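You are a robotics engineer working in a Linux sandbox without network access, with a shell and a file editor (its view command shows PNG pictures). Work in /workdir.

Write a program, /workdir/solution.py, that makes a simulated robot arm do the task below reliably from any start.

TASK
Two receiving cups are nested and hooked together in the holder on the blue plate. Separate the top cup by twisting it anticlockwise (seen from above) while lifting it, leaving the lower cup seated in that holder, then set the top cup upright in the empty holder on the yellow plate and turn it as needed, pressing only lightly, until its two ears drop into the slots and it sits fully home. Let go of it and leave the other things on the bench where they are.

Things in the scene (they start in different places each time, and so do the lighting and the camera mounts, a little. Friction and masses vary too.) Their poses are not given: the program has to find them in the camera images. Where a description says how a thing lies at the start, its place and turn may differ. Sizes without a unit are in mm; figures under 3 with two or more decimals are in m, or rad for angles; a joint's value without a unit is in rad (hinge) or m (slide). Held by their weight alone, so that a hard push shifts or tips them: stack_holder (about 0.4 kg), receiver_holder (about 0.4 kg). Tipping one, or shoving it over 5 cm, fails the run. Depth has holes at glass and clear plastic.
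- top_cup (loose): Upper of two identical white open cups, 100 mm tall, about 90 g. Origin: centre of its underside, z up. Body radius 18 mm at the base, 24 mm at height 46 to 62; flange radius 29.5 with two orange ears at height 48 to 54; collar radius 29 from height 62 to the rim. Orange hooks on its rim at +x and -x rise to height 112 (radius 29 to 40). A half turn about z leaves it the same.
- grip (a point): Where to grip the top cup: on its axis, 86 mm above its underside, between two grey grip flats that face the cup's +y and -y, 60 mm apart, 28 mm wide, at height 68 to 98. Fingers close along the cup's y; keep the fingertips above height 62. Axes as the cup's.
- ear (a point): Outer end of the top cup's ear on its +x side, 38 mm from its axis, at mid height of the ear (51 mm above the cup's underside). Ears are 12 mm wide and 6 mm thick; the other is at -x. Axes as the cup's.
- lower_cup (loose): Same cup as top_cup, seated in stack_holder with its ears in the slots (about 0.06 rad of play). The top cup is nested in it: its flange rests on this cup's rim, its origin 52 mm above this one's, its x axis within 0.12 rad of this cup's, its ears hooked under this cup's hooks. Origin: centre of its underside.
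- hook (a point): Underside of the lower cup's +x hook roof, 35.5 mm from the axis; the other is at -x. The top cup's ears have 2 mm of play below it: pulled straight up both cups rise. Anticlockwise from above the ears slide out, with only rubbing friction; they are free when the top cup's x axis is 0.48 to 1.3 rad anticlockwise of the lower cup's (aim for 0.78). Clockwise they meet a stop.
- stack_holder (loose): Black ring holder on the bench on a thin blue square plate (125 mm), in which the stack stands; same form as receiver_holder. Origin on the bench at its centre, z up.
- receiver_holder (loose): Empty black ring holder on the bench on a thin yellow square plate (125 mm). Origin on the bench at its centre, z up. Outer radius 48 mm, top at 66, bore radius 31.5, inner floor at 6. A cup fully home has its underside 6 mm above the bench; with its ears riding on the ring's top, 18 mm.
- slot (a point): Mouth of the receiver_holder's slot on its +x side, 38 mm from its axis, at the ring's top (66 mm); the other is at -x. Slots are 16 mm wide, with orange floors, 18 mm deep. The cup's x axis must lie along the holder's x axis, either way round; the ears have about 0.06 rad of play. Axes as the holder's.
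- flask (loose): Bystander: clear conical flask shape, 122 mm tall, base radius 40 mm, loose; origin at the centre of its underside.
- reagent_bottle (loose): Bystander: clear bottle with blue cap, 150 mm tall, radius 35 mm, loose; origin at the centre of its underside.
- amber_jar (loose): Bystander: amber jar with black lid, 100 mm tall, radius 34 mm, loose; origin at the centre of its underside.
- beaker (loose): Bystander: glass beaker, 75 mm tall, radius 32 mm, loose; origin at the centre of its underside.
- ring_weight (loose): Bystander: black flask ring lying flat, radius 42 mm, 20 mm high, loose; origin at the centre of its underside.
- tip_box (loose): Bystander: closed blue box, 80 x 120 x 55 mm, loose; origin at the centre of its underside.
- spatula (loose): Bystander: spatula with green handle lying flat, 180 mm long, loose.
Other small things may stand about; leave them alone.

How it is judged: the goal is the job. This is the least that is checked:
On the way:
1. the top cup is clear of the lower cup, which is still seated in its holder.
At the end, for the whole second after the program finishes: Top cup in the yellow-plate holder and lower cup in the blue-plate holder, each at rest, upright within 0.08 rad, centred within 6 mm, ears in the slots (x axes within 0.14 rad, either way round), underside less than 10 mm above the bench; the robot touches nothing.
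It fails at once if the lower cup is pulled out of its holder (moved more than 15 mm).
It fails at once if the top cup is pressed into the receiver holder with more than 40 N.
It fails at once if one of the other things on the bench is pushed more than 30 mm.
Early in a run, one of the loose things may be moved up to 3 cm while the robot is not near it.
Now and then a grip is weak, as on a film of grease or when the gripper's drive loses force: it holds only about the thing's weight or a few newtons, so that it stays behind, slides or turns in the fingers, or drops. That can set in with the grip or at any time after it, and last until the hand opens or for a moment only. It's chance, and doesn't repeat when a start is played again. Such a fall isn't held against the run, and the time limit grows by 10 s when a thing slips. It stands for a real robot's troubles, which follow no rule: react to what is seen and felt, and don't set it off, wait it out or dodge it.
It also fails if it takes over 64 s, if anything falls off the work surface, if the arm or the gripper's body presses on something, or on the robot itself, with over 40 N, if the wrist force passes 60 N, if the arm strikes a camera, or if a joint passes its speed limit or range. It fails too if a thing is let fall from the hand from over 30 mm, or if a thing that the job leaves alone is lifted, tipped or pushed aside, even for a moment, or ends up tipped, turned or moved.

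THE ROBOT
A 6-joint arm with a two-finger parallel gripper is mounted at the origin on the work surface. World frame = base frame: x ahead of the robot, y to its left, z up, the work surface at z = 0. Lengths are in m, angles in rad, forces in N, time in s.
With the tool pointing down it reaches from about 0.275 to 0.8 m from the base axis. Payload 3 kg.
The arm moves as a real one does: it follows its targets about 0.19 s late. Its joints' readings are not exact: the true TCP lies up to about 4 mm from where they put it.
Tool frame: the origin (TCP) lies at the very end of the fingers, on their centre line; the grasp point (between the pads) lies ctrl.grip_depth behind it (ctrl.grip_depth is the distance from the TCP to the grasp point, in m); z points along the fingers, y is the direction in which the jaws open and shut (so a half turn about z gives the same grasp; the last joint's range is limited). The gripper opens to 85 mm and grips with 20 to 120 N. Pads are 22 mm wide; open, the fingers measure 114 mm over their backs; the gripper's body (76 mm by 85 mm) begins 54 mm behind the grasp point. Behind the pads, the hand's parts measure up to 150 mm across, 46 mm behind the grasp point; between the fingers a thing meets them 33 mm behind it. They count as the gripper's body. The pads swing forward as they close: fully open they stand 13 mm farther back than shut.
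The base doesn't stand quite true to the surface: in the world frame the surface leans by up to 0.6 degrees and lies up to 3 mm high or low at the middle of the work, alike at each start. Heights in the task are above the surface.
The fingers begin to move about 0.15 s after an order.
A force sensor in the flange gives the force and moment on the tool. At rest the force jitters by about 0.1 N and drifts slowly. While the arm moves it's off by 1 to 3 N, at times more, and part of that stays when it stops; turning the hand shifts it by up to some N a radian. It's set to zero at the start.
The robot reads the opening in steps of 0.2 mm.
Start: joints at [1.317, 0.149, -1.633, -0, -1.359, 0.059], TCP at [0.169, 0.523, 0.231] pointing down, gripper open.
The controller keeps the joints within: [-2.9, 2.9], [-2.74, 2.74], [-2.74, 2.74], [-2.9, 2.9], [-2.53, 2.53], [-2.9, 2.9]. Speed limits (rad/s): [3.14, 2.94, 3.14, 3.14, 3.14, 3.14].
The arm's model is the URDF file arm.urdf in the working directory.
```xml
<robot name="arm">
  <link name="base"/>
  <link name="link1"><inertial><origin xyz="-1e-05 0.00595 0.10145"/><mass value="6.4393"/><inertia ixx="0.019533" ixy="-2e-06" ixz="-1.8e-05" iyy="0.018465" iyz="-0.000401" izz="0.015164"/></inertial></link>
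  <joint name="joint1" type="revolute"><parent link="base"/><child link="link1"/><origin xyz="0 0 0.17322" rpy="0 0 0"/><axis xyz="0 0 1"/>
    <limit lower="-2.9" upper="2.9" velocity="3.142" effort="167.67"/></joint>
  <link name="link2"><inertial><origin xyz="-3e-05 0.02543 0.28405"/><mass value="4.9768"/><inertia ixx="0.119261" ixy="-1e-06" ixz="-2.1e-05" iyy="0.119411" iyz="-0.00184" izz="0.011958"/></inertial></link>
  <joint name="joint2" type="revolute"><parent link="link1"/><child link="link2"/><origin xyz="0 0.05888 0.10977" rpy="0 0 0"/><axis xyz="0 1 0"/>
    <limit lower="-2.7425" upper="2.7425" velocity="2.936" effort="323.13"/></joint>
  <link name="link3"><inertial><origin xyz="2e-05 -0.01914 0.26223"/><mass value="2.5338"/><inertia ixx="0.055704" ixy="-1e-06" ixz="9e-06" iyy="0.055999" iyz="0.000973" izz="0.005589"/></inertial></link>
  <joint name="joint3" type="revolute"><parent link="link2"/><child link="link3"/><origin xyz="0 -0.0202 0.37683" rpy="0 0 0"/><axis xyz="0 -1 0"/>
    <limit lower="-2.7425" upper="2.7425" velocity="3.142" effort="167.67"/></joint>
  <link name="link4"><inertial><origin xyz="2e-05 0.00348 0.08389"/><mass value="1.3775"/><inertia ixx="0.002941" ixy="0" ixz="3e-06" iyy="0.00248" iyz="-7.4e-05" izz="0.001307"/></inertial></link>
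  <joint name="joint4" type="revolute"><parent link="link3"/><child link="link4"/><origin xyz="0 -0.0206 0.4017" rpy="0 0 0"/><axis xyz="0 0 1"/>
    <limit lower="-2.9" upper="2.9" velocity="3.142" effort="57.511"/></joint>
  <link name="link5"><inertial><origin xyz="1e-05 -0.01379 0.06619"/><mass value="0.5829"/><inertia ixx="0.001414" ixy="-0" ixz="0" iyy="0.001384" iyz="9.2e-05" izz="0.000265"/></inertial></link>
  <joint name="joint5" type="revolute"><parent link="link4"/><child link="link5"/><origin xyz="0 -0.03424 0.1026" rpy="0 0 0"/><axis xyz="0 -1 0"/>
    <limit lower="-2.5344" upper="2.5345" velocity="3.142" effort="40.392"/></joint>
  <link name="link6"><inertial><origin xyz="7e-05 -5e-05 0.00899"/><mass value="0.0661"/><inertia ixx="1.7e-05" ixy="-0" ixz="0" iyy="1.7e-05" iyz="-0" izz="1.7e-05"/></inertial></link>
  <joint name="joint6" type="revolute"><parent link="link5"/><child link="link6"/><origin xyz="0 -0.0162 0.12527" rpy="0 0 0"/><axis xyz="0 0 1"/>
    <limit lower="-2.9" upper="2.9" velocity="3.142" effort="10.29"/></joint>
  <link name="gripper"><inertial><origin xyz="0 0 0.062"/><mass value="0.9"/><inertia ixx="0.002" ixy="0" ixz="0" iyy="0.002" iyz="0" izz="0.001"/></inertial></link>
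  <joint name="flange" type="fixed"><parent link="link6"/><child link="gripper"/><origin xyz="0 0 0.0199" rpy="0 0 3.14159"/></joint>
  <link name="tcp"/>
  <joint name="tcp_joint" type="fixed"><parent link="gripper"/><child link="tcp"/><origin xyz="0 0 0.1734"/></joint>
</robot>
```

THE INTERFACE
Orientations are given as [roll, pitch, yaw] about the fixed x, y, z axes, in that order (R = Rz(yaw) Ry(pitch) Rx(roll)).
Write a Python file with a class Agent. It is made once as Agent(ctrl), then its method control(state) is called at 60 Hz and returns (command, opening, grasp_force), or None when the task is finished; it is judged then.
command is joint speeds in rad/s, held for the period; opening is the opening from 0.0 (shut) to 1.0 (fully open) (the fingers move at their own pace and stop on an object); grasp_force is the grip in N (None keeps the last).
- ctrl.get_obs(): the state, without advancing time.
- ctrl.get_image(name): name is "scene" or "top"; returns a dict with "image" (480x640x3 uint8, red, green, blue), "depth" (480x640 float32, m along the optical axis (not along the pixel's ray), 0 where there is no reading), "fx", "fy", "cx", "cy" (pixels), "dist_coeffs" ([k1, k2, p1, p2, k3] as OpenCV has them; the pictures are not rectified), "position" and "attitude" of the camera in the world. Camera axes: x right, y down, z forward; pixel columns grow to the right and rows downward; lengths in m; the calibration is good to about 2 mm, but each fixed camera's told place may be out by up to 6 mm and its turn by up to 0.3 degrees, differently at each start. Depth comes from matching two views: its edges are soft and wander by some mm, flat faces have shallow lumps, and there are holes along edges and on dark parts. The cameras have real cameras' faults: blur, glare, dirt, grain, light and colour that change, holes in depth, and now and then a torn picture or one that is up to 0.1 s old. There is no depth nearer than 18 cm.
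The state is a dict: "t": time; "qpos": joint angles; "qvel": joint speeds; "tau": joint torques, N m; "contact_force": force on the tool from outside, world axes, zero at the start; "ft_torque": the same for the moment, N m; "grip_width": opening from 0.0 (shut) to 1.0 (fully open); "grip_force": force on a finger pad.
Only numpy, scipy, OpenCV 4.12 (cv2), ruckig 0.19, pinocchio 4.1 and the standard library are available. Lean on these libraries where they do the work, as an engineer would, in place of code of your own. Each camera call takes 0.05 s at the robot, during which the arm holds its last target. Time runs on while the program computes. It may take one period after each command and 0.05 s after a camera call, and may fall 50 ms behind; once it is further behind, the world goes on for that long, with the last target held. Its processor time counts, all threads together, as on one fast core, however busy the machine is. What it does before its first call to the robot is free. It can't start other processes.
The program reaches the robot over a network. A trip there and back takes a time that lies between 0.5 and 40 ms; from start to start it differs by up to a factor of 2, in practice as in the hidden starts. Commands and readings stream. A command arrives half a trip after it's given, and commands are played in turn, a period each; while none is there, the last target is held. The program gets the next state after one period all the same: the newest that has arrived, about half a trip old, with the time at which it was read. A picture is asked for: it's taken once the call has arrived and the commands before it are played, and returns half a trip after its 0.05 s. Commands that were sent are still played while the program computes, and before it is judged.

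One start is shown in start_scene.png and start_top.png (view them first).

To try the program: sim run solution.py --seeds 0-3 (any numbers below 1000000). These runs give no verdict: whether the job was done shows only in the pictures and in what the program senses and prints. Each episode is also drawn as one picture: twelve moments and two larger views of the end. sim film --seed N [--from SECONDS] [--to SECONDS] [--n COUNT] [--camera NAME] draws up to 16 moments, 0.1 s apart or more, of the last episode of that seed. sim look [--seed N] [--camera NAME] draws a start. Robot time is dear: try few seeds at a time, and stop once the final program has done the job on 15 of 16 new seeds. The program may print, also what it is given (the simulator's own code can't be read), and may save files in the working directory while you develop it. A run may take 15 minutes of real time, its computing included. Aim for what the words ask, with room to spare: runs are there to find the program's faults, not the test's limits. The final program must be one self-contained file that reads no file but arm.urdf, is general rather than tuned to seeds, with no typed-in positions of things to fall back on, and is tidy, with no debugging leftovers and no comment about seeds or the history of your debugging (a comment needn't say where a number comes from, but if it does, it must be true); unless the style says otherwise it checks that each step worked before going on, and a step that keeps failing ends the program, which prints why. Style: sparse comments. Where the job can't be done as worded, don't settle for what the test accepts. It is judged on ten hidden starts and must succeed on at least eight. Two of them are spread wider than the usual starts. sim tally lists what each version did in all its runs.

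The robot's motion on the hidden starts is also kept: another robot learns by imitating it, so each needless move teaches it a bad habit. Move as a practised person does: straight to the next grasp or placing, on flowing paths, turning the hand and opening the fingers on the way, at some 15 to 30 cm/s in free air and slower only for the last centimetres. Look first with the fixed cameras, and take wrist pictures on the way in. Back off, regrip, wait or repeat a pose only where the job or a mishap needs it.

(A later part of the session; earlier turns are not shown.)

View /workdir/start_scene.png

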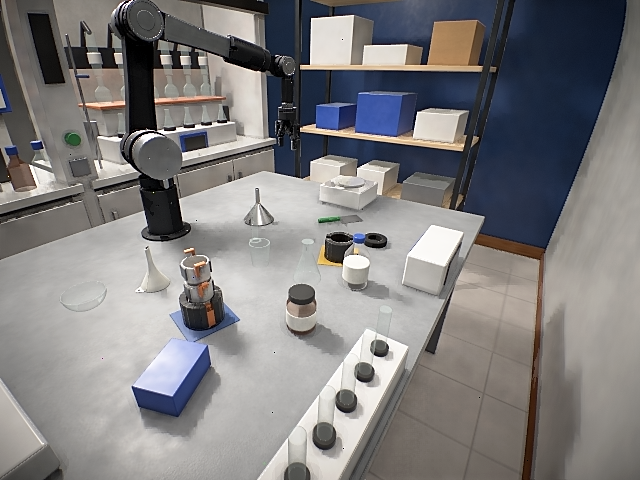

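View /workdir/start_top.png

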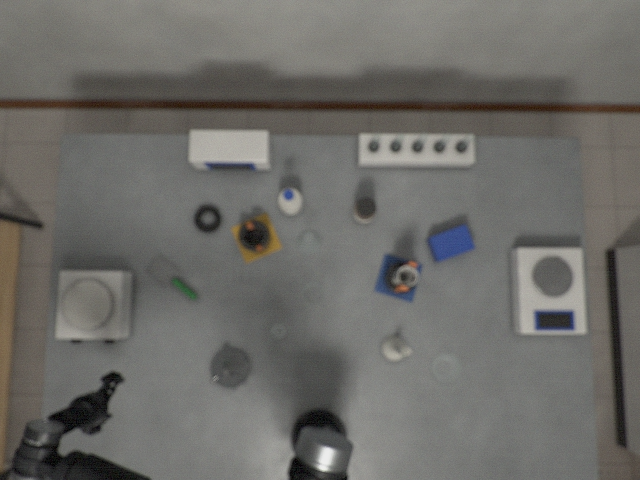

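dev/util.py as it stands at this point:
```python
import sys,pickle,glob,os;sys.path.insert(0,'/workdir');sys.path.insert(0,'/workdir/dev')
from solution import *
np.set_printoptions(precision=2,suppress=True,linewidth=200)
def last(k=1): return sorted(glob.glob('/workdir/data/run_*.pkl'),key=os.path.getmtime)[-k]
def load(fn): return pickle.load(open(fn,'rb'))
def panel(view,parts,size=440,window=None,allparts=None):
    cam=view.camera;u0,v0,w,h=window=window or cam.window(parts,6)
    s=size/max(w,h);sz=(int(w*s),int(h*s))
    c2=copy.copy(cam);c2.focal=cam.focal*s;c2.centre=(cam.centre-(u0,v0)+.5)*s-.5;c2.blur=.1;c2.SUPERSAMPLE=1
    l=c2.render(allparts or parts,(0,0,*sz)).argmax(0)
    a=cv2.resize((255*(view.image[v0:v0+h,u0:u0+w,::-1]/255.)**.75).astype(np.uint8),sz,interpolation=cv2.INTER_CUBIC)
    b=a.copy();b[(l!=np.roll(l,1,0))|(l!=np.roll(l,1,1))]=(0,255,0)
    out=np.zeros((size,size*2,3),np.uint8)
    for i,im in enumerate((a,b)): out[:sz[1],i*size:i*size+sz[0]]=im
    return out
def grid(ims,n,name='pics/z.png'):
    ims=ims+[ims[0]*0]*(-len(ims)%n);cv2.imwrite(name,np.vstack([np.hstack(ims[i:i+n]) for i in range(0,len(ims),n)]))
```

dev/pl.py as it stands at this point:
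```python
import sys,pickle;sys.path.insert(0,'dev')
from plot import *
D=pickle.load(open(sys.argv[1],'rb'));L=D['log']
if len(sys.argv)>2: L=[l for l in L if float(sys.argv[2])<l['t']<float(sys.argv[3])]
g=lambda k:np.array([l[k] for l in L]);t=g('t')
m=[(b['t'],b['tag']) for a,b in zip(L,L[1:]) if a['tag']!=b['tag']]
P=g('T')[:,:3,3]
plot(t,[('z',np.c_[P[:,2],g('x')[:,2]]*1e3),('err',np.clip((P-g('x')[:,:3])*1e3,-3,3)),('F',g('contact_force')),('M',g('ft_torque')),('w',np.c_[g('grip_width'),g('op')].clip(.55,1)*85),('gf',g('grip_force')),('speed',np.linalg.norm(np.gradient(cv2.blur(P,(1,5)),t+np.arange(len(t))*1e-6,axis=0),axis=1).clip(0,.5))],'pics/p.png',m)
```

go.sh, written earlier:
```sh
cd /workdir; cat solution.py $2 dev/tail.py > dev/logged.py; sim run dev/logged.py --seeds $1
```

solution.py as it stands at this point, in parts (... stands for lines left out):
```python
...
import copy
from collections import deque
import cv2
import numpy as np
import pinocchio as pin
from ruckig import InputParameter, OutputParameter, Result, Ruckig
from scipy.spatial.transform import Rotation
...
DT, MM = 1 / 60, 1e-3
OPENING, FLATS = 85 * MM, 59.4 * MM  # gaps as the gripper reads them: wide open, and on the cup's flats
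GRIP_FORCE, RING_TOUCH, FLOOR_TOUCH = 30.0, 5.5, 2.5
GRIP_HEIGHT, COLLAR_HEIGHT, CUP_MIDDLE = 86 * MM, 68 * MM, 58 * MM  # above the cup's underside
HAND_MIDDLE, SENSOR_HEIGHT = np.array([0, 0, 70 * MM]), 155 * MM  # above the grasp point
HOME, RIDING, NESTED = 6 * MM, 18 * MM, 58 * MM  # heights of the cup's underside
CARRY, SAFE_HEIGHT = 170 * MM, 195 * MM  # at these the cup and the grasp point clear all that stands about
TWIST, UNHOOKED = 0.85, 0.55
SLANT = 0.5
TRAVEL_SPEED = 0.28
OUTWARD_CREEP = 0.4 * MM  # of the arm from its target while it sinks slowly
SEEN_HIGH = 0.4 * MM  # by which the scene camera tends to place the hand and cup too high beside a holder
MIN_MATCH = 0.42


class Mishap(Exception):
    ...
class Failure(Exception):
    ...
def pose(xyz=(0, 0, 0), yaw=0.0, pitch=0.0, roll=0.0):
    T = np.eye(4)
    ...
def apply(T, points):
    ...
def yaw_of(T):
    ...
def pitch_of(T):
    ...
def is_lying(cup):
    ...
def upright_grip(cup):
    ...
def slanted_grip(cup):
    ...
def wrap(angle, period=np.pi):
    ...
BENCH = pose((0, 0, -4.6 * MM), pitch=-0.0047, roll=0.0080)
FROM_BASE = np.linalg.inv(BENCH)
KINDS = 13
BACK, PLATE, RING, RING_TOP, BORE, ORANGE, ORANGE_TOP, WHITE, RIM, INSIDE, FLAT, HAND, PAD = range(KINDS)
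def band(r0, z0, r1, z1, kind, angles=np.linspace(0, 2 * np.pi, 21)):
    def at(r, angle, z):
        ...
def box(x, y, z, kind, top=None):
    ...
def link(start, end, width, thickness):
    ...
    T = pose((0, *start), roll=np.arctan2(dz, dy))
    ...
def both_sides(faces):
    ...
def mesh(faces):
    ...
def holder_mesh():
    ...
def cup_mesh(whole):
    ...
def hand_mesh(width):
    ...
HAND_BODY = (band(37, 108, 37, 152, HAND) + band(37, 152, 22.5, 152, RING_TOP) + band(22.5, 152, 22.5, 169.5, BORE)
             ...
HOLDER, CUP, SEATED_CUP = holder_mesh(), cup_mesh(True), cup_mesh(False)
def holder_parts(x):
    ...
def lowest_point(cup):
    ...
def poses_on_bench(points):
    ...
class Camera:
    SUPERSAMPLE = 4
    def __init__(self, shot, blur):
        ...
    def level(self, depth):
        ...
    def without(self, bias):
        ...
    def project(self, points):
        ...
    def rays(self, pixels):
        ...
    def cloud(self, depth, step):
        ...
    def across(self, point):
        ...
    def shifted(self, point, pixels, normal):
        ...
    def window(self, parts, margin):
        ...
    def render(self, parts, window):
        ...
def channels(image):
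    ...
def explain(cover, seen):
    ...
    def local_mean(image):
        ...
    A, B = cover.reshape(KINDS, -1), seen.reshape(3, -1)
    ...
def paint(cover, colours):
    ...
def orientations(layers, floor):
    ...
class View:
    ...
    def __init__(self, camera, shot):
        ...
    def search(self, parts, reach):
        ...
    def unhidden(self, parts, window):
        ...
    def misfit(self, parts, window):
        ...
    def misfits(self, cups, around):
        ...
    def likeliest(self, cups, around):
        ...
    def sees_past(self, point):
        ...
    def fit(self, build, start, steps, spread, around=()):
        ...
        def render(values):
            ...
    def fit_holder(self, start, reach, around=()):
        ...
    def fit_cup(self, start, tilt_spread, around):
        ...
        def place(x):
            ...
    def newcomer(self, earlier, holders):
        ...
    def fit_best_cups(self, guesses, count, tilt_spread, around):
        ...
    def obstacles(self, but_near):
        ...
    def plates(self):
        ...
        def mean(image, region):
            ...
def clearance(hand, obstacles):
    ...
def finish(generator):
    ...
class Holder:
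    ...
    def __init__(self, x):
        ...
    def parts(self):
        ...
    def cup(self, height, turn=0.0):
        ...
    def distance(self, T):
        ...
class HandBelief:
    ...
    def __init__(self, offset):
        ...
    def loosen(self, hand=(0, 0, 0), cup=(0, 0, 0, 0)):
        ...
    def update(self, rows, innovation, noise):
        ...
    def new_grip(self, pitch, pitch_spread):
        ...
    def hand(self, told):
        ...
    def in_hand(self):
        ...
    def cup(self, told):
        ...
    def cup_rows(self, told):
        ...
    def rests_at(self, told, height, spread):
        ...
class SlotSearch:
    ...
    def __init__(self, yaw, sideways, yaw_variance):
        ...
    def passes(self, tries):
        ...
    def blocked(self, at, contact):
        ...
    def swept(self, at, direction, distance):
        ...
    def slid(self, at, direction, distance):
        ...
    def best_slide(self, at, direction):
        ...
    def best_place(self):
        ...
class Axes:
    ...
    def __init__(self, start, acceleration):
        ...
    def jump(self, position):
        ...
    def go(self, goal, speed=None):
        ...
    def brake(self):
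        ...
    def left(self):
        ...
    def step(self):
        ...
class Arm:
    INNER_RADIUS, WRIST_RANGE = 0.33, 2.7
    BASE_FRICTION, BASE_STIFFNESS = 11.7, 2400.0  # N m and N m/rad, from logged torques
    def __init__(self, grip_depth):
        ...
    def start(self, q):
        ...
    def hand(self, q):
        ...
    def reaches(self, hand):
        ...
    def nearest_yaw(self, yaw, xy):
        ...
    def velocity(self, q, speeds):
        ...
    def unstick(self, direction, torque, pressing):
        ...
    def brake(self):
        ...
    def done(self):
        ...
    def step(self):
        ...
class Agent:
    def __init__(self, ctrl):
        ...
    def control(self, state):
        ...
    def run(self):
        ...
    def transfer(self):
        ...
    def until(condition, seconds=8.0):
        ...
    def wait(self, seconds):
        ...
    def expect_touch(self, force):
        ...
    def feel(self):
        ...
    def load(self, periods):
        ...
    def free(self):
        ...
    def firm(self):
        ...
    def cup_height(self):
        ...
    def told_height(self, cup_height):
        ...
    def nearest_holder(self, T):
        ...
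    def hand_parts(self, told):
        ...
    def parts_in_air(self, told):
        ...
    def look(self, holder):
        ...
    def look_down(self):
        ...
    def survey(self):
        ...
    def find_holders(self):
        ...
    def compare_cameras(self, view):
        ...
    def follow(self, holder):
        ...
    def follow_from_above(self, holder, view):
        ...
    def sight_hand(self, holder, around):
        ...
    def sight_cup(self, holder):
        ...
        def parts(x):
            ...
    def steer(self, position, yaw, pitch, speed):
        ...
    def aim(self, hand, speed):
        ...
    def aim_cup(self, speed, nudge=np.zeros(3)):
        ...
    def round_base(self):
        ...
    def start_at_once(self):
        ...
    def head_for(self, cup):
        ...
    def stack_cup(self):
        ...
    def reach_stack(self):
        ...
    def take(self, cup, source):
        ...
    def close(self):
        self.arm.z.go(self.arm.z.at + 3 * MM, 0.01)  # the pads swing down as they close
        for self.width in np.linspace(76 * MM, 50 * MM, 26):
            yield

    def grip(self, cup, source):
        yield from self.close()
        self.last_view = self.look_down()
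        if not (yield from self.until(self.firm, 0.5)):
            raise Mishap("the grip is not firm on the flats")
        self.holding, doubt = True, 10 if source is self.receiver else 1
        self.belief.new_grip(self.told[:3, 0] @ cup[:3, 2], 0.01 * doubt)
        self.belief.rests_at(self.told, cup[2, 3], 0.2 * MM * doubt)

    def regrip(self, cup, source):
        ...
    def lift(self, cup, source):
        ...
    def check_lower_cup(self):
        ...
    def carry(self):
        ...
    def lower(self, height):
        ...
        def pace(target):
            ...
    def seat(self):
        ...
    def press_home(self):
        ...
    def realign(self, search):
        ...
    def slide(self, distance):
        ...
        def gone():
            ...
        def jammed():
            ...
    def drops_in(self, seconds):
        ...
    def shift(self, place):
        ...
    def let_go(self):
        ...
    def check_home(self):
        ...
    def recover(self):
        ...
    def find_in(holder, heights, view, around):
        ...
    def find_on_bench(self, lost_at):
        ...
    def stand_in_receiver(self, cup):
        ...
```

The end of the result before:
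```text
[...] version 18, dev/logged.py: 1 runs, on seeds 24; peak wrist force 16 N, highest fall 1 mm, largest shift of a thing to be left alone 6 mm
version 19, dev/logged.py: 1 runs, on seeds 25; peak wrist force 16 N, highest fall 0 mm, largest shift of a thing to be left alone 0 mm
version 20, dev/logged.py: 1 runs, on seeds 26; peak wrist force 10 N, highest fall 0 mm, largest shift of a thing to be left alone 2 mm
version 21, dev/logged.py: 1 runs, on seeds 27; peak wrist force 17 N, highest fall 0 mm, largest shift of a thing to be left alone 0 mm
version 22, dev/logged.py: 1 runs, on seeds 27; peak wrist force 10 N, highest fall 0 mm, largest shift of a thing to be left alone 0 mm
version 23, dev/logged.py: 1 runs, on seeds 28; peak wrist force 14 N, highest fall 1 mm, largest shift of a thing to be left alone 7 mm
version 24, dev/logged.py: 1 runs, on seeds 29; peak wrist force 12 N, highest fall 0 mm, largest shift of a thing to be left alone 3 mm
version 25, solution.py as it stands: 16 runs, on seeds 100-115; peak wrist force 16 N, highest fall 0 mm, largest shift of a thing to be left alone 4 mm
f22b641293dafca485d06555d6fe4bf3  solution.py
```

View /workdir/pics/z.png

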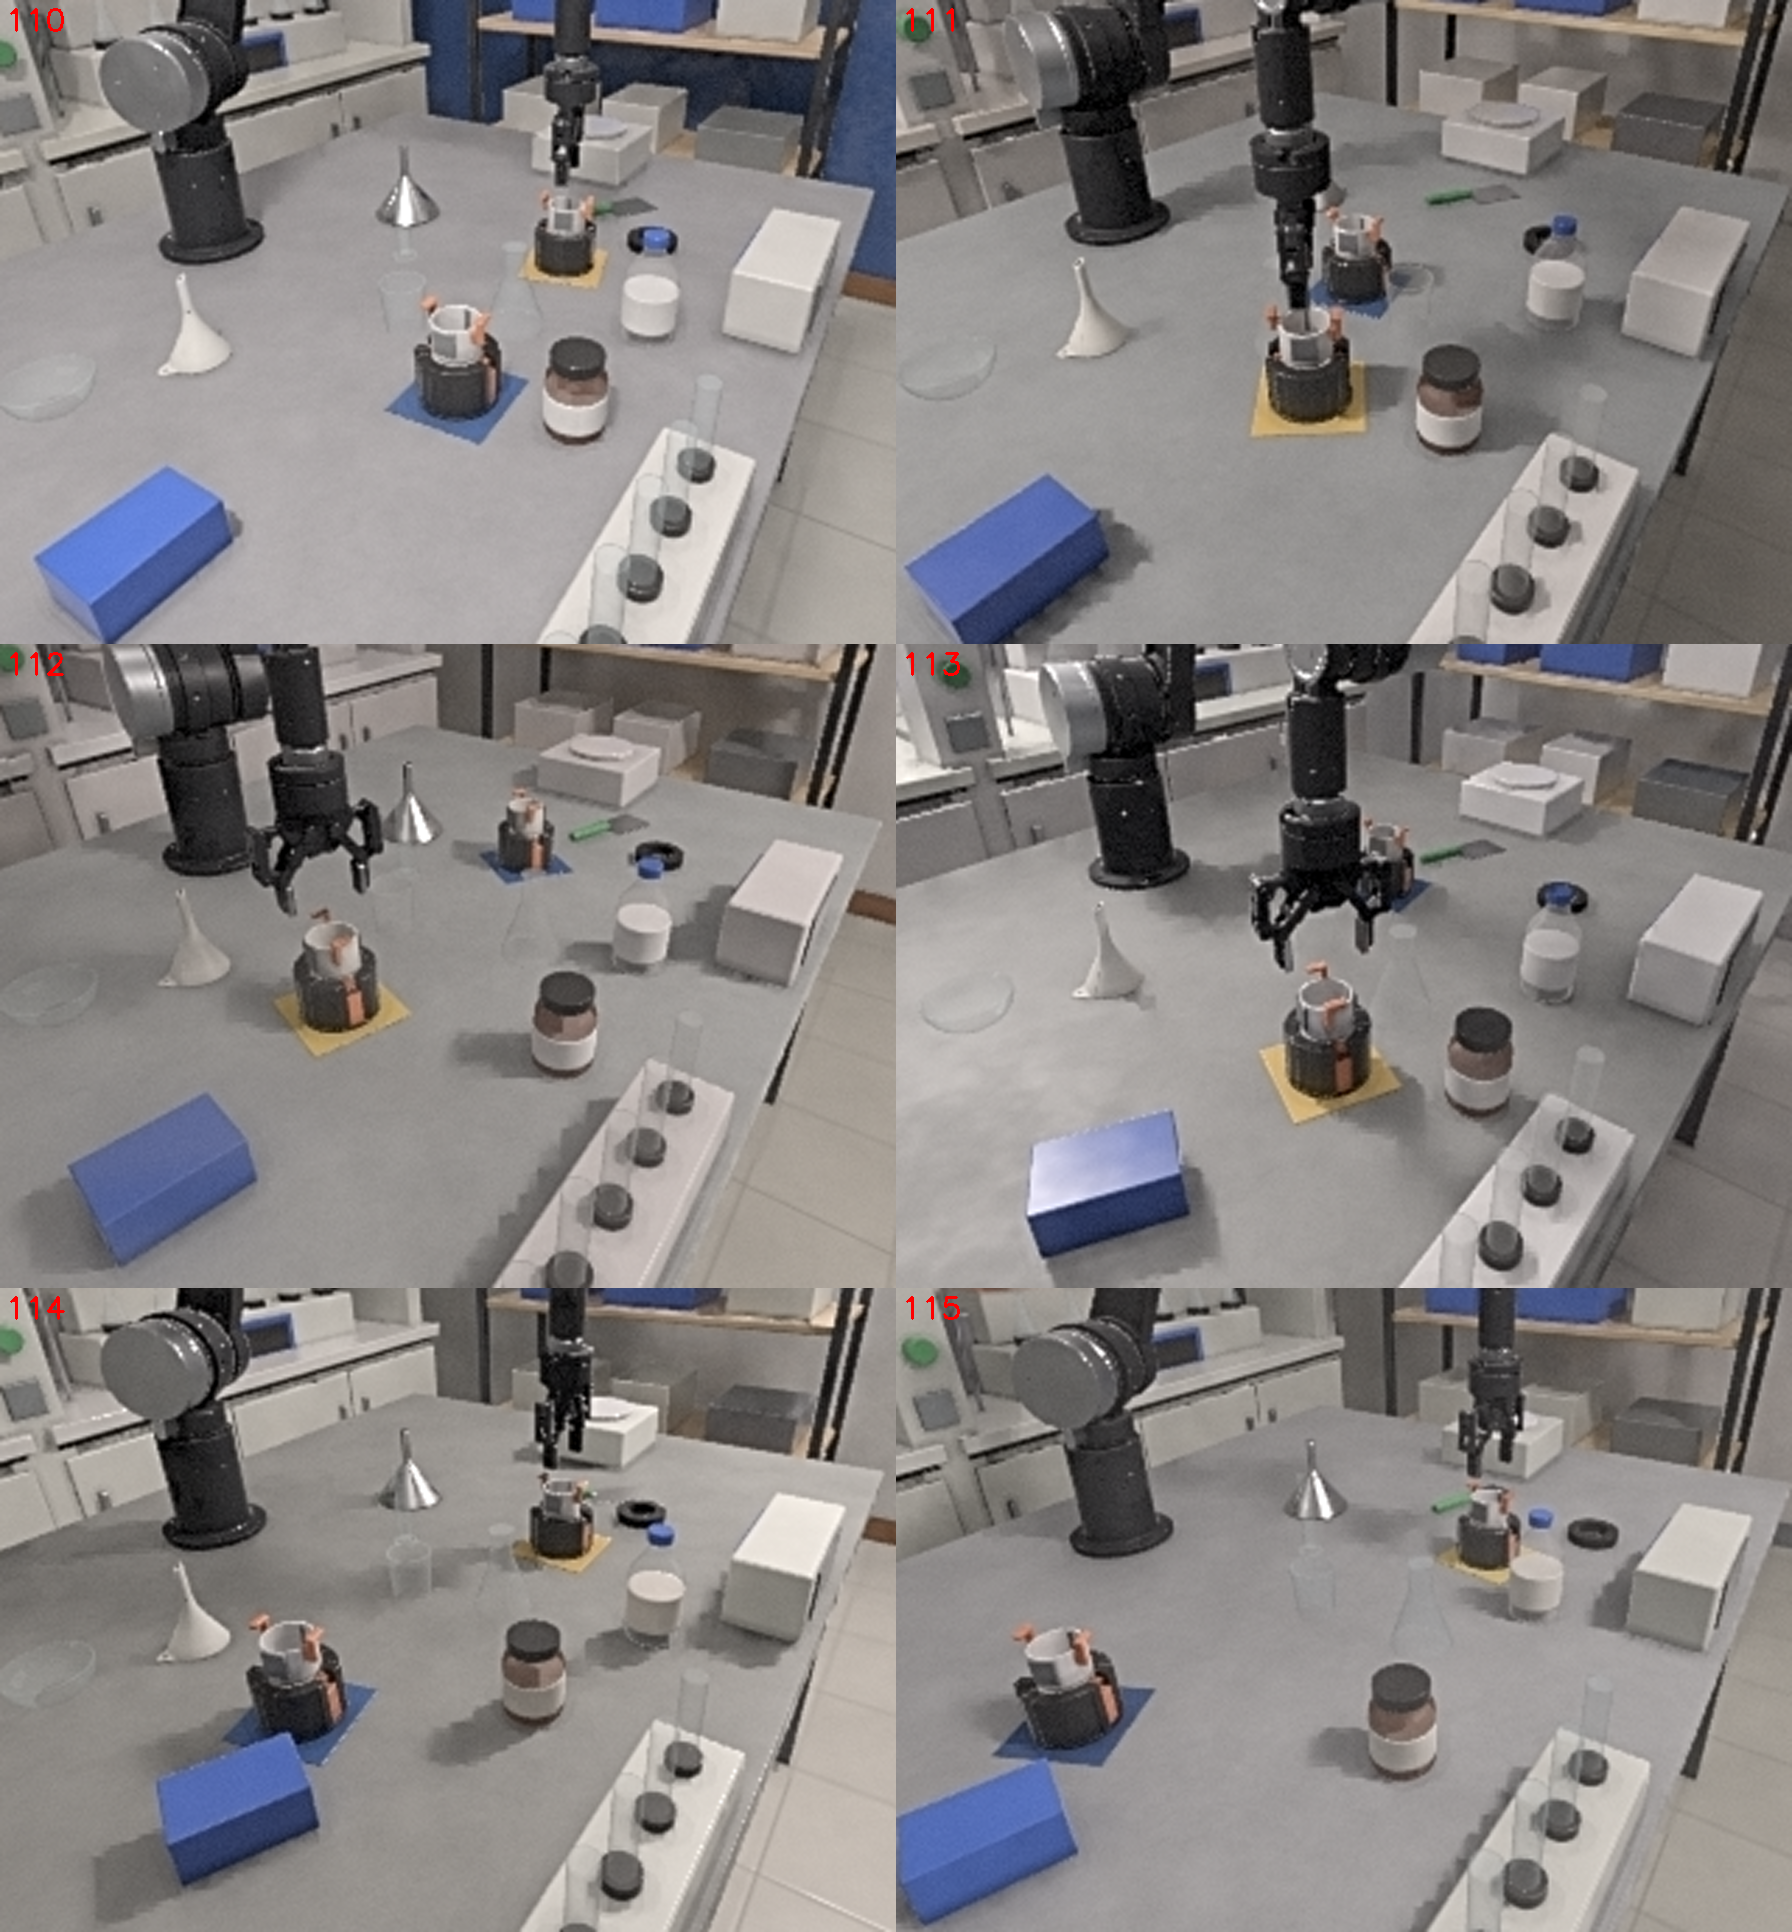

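```bash
cd /workdir && export OMP_NUM_THREADS=1 OPENBLAS_NUM_THREADS=1; cat > dev/o5.py <<'E'
import sys;sys.path.insert(0,'dev')
from util import *
ims=[]
for fn in ('data/run_221602575940.pkl','data/run_221104341260.pkl'):
    S=[s for s in load(fn)['shots'] if s['name']=='scene']
    row=[]
    for a,b in ((S[0],S[1]),(S[0],S[-1])):
        A,B=[cv2.cvtColor(s['image'],cv2.COLOR_RGB2GRAY).astype(np.float32) for s in(a,b)]
        B*=np.median(A[200:400,100:400])/np.median(B[200:400,100:400])
        row.append(cv2.resize(np.dstack([A,A,B]).clip(0,255).astype(np.uint8)[150:440,40:490],None,fx=2,fy=2,interpolation=cv2.INTER_CUBIC))
    ims+=row
grid(ims,2)
E
python3 dev/o5.py
```

View /workdir/pics/z.png

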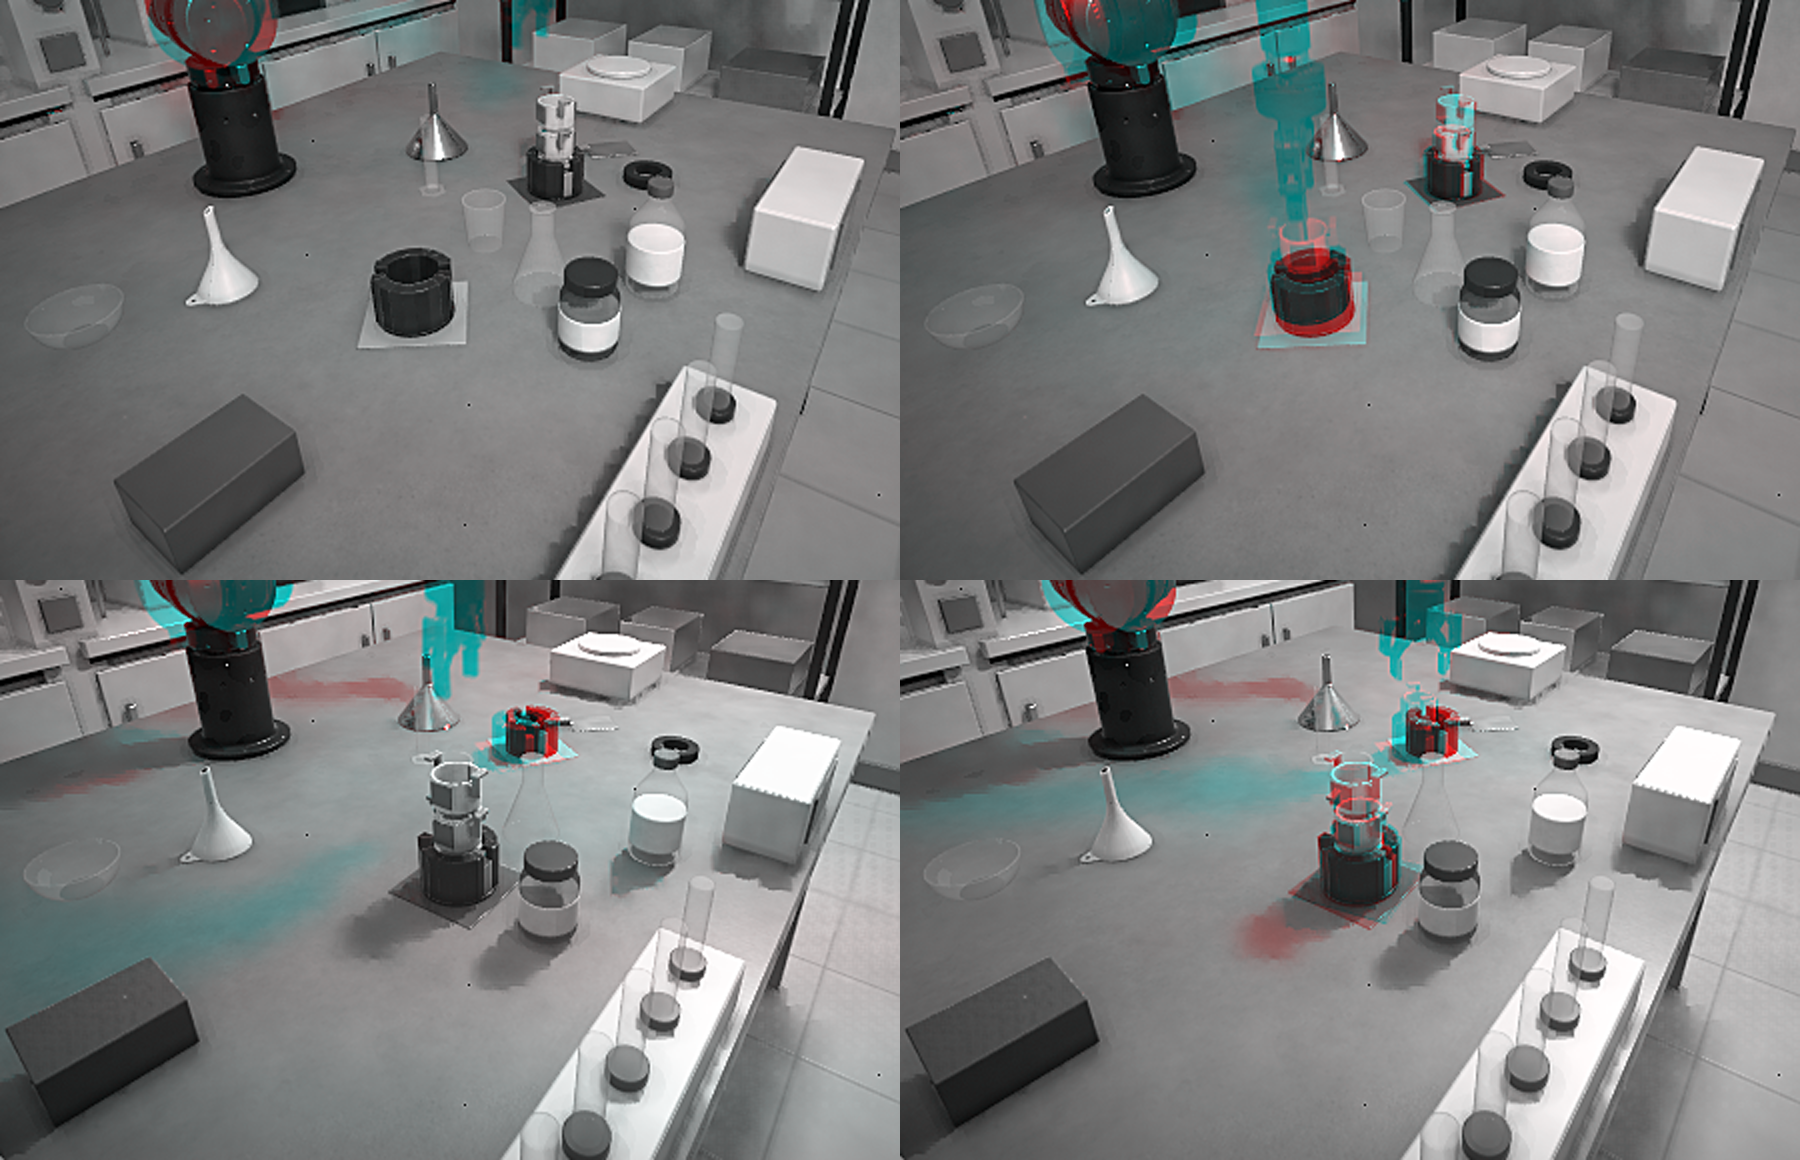

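```bash
cd /workdir && export OMP_NUM_THREADS=1 OPENBLAS_NUM_THREADS=1; cat > dev/o6.py <<'E'
import sys;sys.path.insert(0,'dev')
from util import *
for k in range(1,int(sys.argv[1])):
    D=load(last(k));S=D['shots'];L=D['log']
    top=Camera(S[0],1.6);sc=Camera(S[1],.68);v=View(top,S[0])
    i0=next(i for i,l in enumerate(L) if l['grip_force']>18);T=L[i0]['T'];yaw=yaw_of(T)
    x0,_,m0=finish(View(sc,S[1]).fit_holder([*T[:2,3],yaw,yaw],12))
    s=[s for s in S if s['name']=='scene' and s['tag'] in('carry','seat','check_home','let_go','recover','follow') and np.linalg.norm(s['T'][:2,3]-T[:2,3])>.15 and s['t']>L[i0]['t']]
    if not s: continue
    x0,_,m0=finish(View(sc,S[1]).fit_holder(x0,2))
    hp=lambda x:[(HOLDER,pose((x[0],x[1],0),x[2])),(SEATED_CUP,pose((x[0],x[1],HOME),x[2]))]
    x1,_=finish(View(sc,s[0]).fit(hp,x0[:3],(MM,MM,.03),(.02,.02,.3)));x1,_=finish(View(sc,s[0]).fit(hp,x1,(MM,MM,.03),(.02,.02,.3)))
    r=T[:2,3]/np.linalg.norm(T[:2,3]);d=x1[:2]-x0[:2]
    F=np.array([l['contact_force'] for l in L[i0:i0+70]])-np.mean([l['contact_force'] for l in L[i0-15:i0-5]],0)
    M=np.array([l['ft_torque'][2] for l in L[i0:i0+70]])-np.mean([l['ft_torque'][2] for l in L[i0-15:i0-5]])
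    print(k,'r %.2f'%np.linalg.norm(T[:2,3]),'radial %.1f tang %.1f turn %.3f'%(d@r*1e3,(r[0]*d[1]-r[1]*d[0])*1e3,x1[2]-x0[2]),'Fz',F[5:45,2].mean().round(1),'Flat',np.linalg.norm(F[:,:2],axis=1).max().round(1),'Mz',M[20:45].mean().round(3))
E
python3 dev/o6.py 34; python3 dev/pl.py data/run_221104341260.pkl 4.2 7.2
```

View /workdir/pics/p.png

```text
1 r 0.66 radial -3.2 tang -1.1 turn 0.084 Fz 10.7 Flat 5.8 Mz -0.053
2 r 0.55 radial -6.3 tang -1.7 turn 0.035 Fz 12.8 Flat 3.3 Mz -0.087
3 r 0.68 radial -0.0 tang -0.2 turn 0.016 Fz 9.4 Flat 3.7 Mz -0.063
4 r 0.68 radial -0.1 tang -0.3 turn 0.009 Fz 9.2 Flat 3.7 Mz -0.066
5 r 0.61 radial -1.7 tang -0.9 turn -0.003 Fz 9.9 Flat 2.5 Mz -0.063
6 r 0.59 radial -0.4 tang -0.5 turn 0.019 Fz 0.5 Flat 2.0 Mz -0.002
7 r 0.59 radial -1.8 tang 5.0 turn 0.187 Fz 14.1 Flat 5.1 Mz -0.12
8 r 0.59 radial -2.3 tang 6.1 turn 0.026 Fz -0.1 Flat 5.1 Mz -0.001
9 r 0.59 radial -1.9 tang 4.8 turn 0.168 Fz 13.8 Flat 4.9 Mz -0.114
10 r 0.69 radial -1.7 tang -0.9 turn 0.016 Fz 10.4 Flat 6.3 Mz -0.049
11 r 0.65 radial -3.1 tang 0.7 turn 0.020 Fz 8.7 Flat 5.7 Mz -0.061
12 r 0.51 radial -3.2 tang 0.6 turn 0.050 Fz 12.8 Flat 4.6 Mz -0.093
13 r 0.62 radial -2.8 tang -1.2 turn 0.046 Fz 12.1 Flat 4.6 Mz -0.087
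14 r 0.59 radial -1.8 tang 0.5 turn 0.023 Fz 12.7 Flat 2.7 Mz -0.056
15 r 0.63 radial -1.5 tang 0.4 turn 0.026 Fz 10.3 Flat 4.6 Mz -0.057
16 r 0.52 radial -1.8 tang 2.2 turn 0.064 Fz 14.0 Flat 3.1 Mz -0.091
17 r 0.66 radial -0.9 tang 0.0 turn 0.014 Fz 11.9 Flat 2.4 Mz -0.1
18 r 0.50 radial -5.0 tang 3.1 turn 0.138 Fz 16.0 Flat 4.7 Mz -0.134
19 r 0.52 radial -1.8 tang 0.7 turn 0.025 Fz 10.2 Flat 3.0 Mz -0.056
20 r 0.52 radial -1.8 tang 0.7 turn 0.025 Fz 10.3 Flat 3.0 Mz -0.059
21 r 0.60 radial -3.3 tang -2.2 turn 0.102 Fz 11.1 Flat 4.6 Mz -0.077
22 r 0.63 radial -2.1 tang 0.3 turn 0.030 Fz 13.6 Flat 5.1 Mz -0.111
23 r 0.60 radial -3.4 tang -3.1 turn 0.109 Fz 10.6 Flat 5.6 Mz -0.069
24 r 0.52 radial -2.1 tang 0.5 turn 0.025 Fz 10.5 Flat 3.3 Mz -0.062
25 r 0.63 radial -2.3 tang 0.3 turn 0.033 Fz 13.7 Flat 4.8 Mz -0.116
26 r 0.50 radial -4.3 tang 2.4 turn 0.127 Fz 13.3 Flat 3.6 Mz -0.115
27 r 0.60 radial -3.9 tang -0.8 turn 0.070 Fz 11.5 Flat 5.6 Mz -0.07
28 r 0.50 radial -1.2 tang 0.3 turn 0.020 Fz 13.0 Flat 3.4 Mz -0.068
29 r 0.63 radial -1.8 tang 0.4 turn 0.026 Fz 13.1 Flat 4.8 Mz -0.1
30 r 0.46 radial -1.5 tang 0.6 turn 0.028 Fz 16.0 Flat 4.0 Mz -0.155
31 r 0.61 radial -2.7 tang -1.8 turn 0.058 Fz 11.0 Flat 3.0 Mz -0.073
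32 r 0.52 radial -1.9 tang 0.2 turn 0.020 Fz 12.2 Flat 3.7 Mz -0.092
33 r 0.67 radial -0.5 tang 0.2 turn 0.017 Fz 12.6 Flat 4.3 Mz -0.102
```

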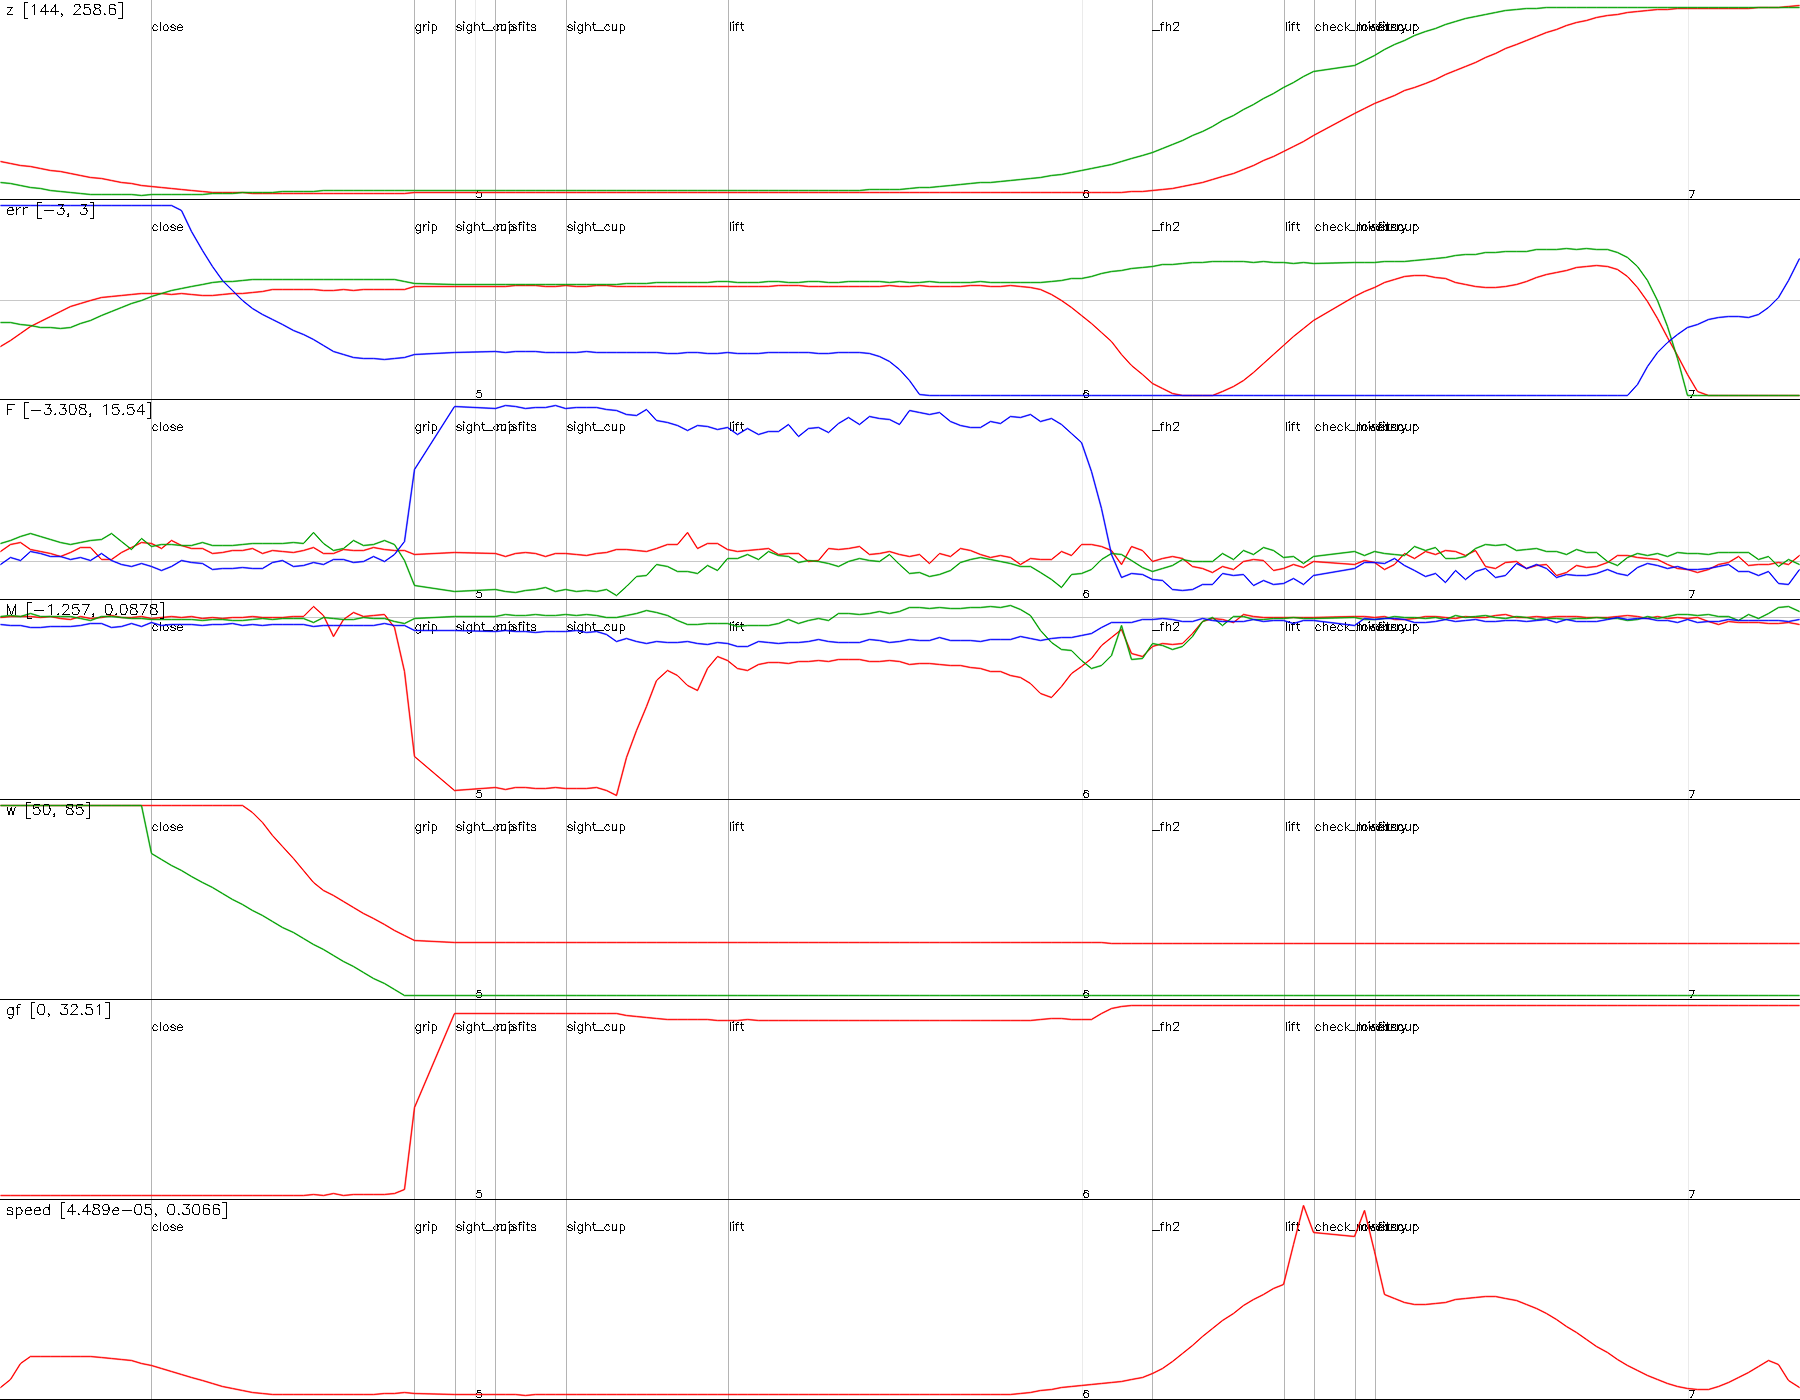

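```bash
cd /workdir && cp solution.py dev/v3.py && python3 - <<'E'
s=open('solution.py').read()
def rep(a,b):
    global s
    assert s.count(a)==1,(s.count(a),a)
    s=s.replace(a,b)
rep("""        self.arm.z.go(self.arm.z.at + 3 * MM, 0.01)  # the pads swing down as they close
""","""        \"\"\"The pads swing down as they close, so the arm starts to rise lest they press the cup down.\"\"\"
        self.arm.z.go(self.arm.z.at + 5 * MM, 0.025)
""")
rep("""        self.holding, doubt = True, 10 if source is self.receiver else 1
""","""        self.arm.z.go([self.told[2, 3] + HOOK_PLAY], 0.025)
        self.holding, doubt = True, 10 if source is self.receiver else 1
""")
rep("TWIST, UNHOOKED = 0.85, 0.55\n","TWIST, UNHOOKED, HOOK_PLAY = 0.85, 0.55, 2 * MM\n")
open('solution.py','w').write(s)
E
cat > dev/te.py <<'E'


_P=Agent
class Agent(_P):
    def seat(self):
        raise Failure('test over')
        yield
E
export OMP_NUM_THREADS=1 OPENBLAS_NUM_THREADS=1; bash dev/go.sh 24 dev/te.py; python3 dev/o6.py 2;  python3 dev/pl.py $(ls -t data/run*|head -1) 4.2 7.2; sim tally | tail -2
```

View /workdir/pics/p.png

```text
seed 24: ran (10.32 s, 0.13 s of it while the program computed)
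  peaks (forces smoothed over 0.04 s; joint_speed as a share of its limit): {'wrist_N': 15.35, 'joint_speed': 0.49}
  printed:
    Stopped: test over.
      /workdir/data/run_222050784967.pkl stack [ 0.579 -0.112  0.012  0.026] recv [ 0.431  0.254 -0.574] bias [1.5 0.6] [0.3 2.5] match 0.82 0.91 cpu>16ms 1
seed 24 drawn, picture: /workdir/pics/film_79_24.png
1 run
1 r 0.59 radial -1.8 tang 4.9 turn 0.174 Fz 13.6 Flat 5.3 Mz -0.114
version 26, dev/logged.py: 1 runs, on seeds 24; peak wrist force 15 N, highest fall 0 mm, largest shift of a thing to be left alone 6 mm
The program as it stands hasn't run.
```

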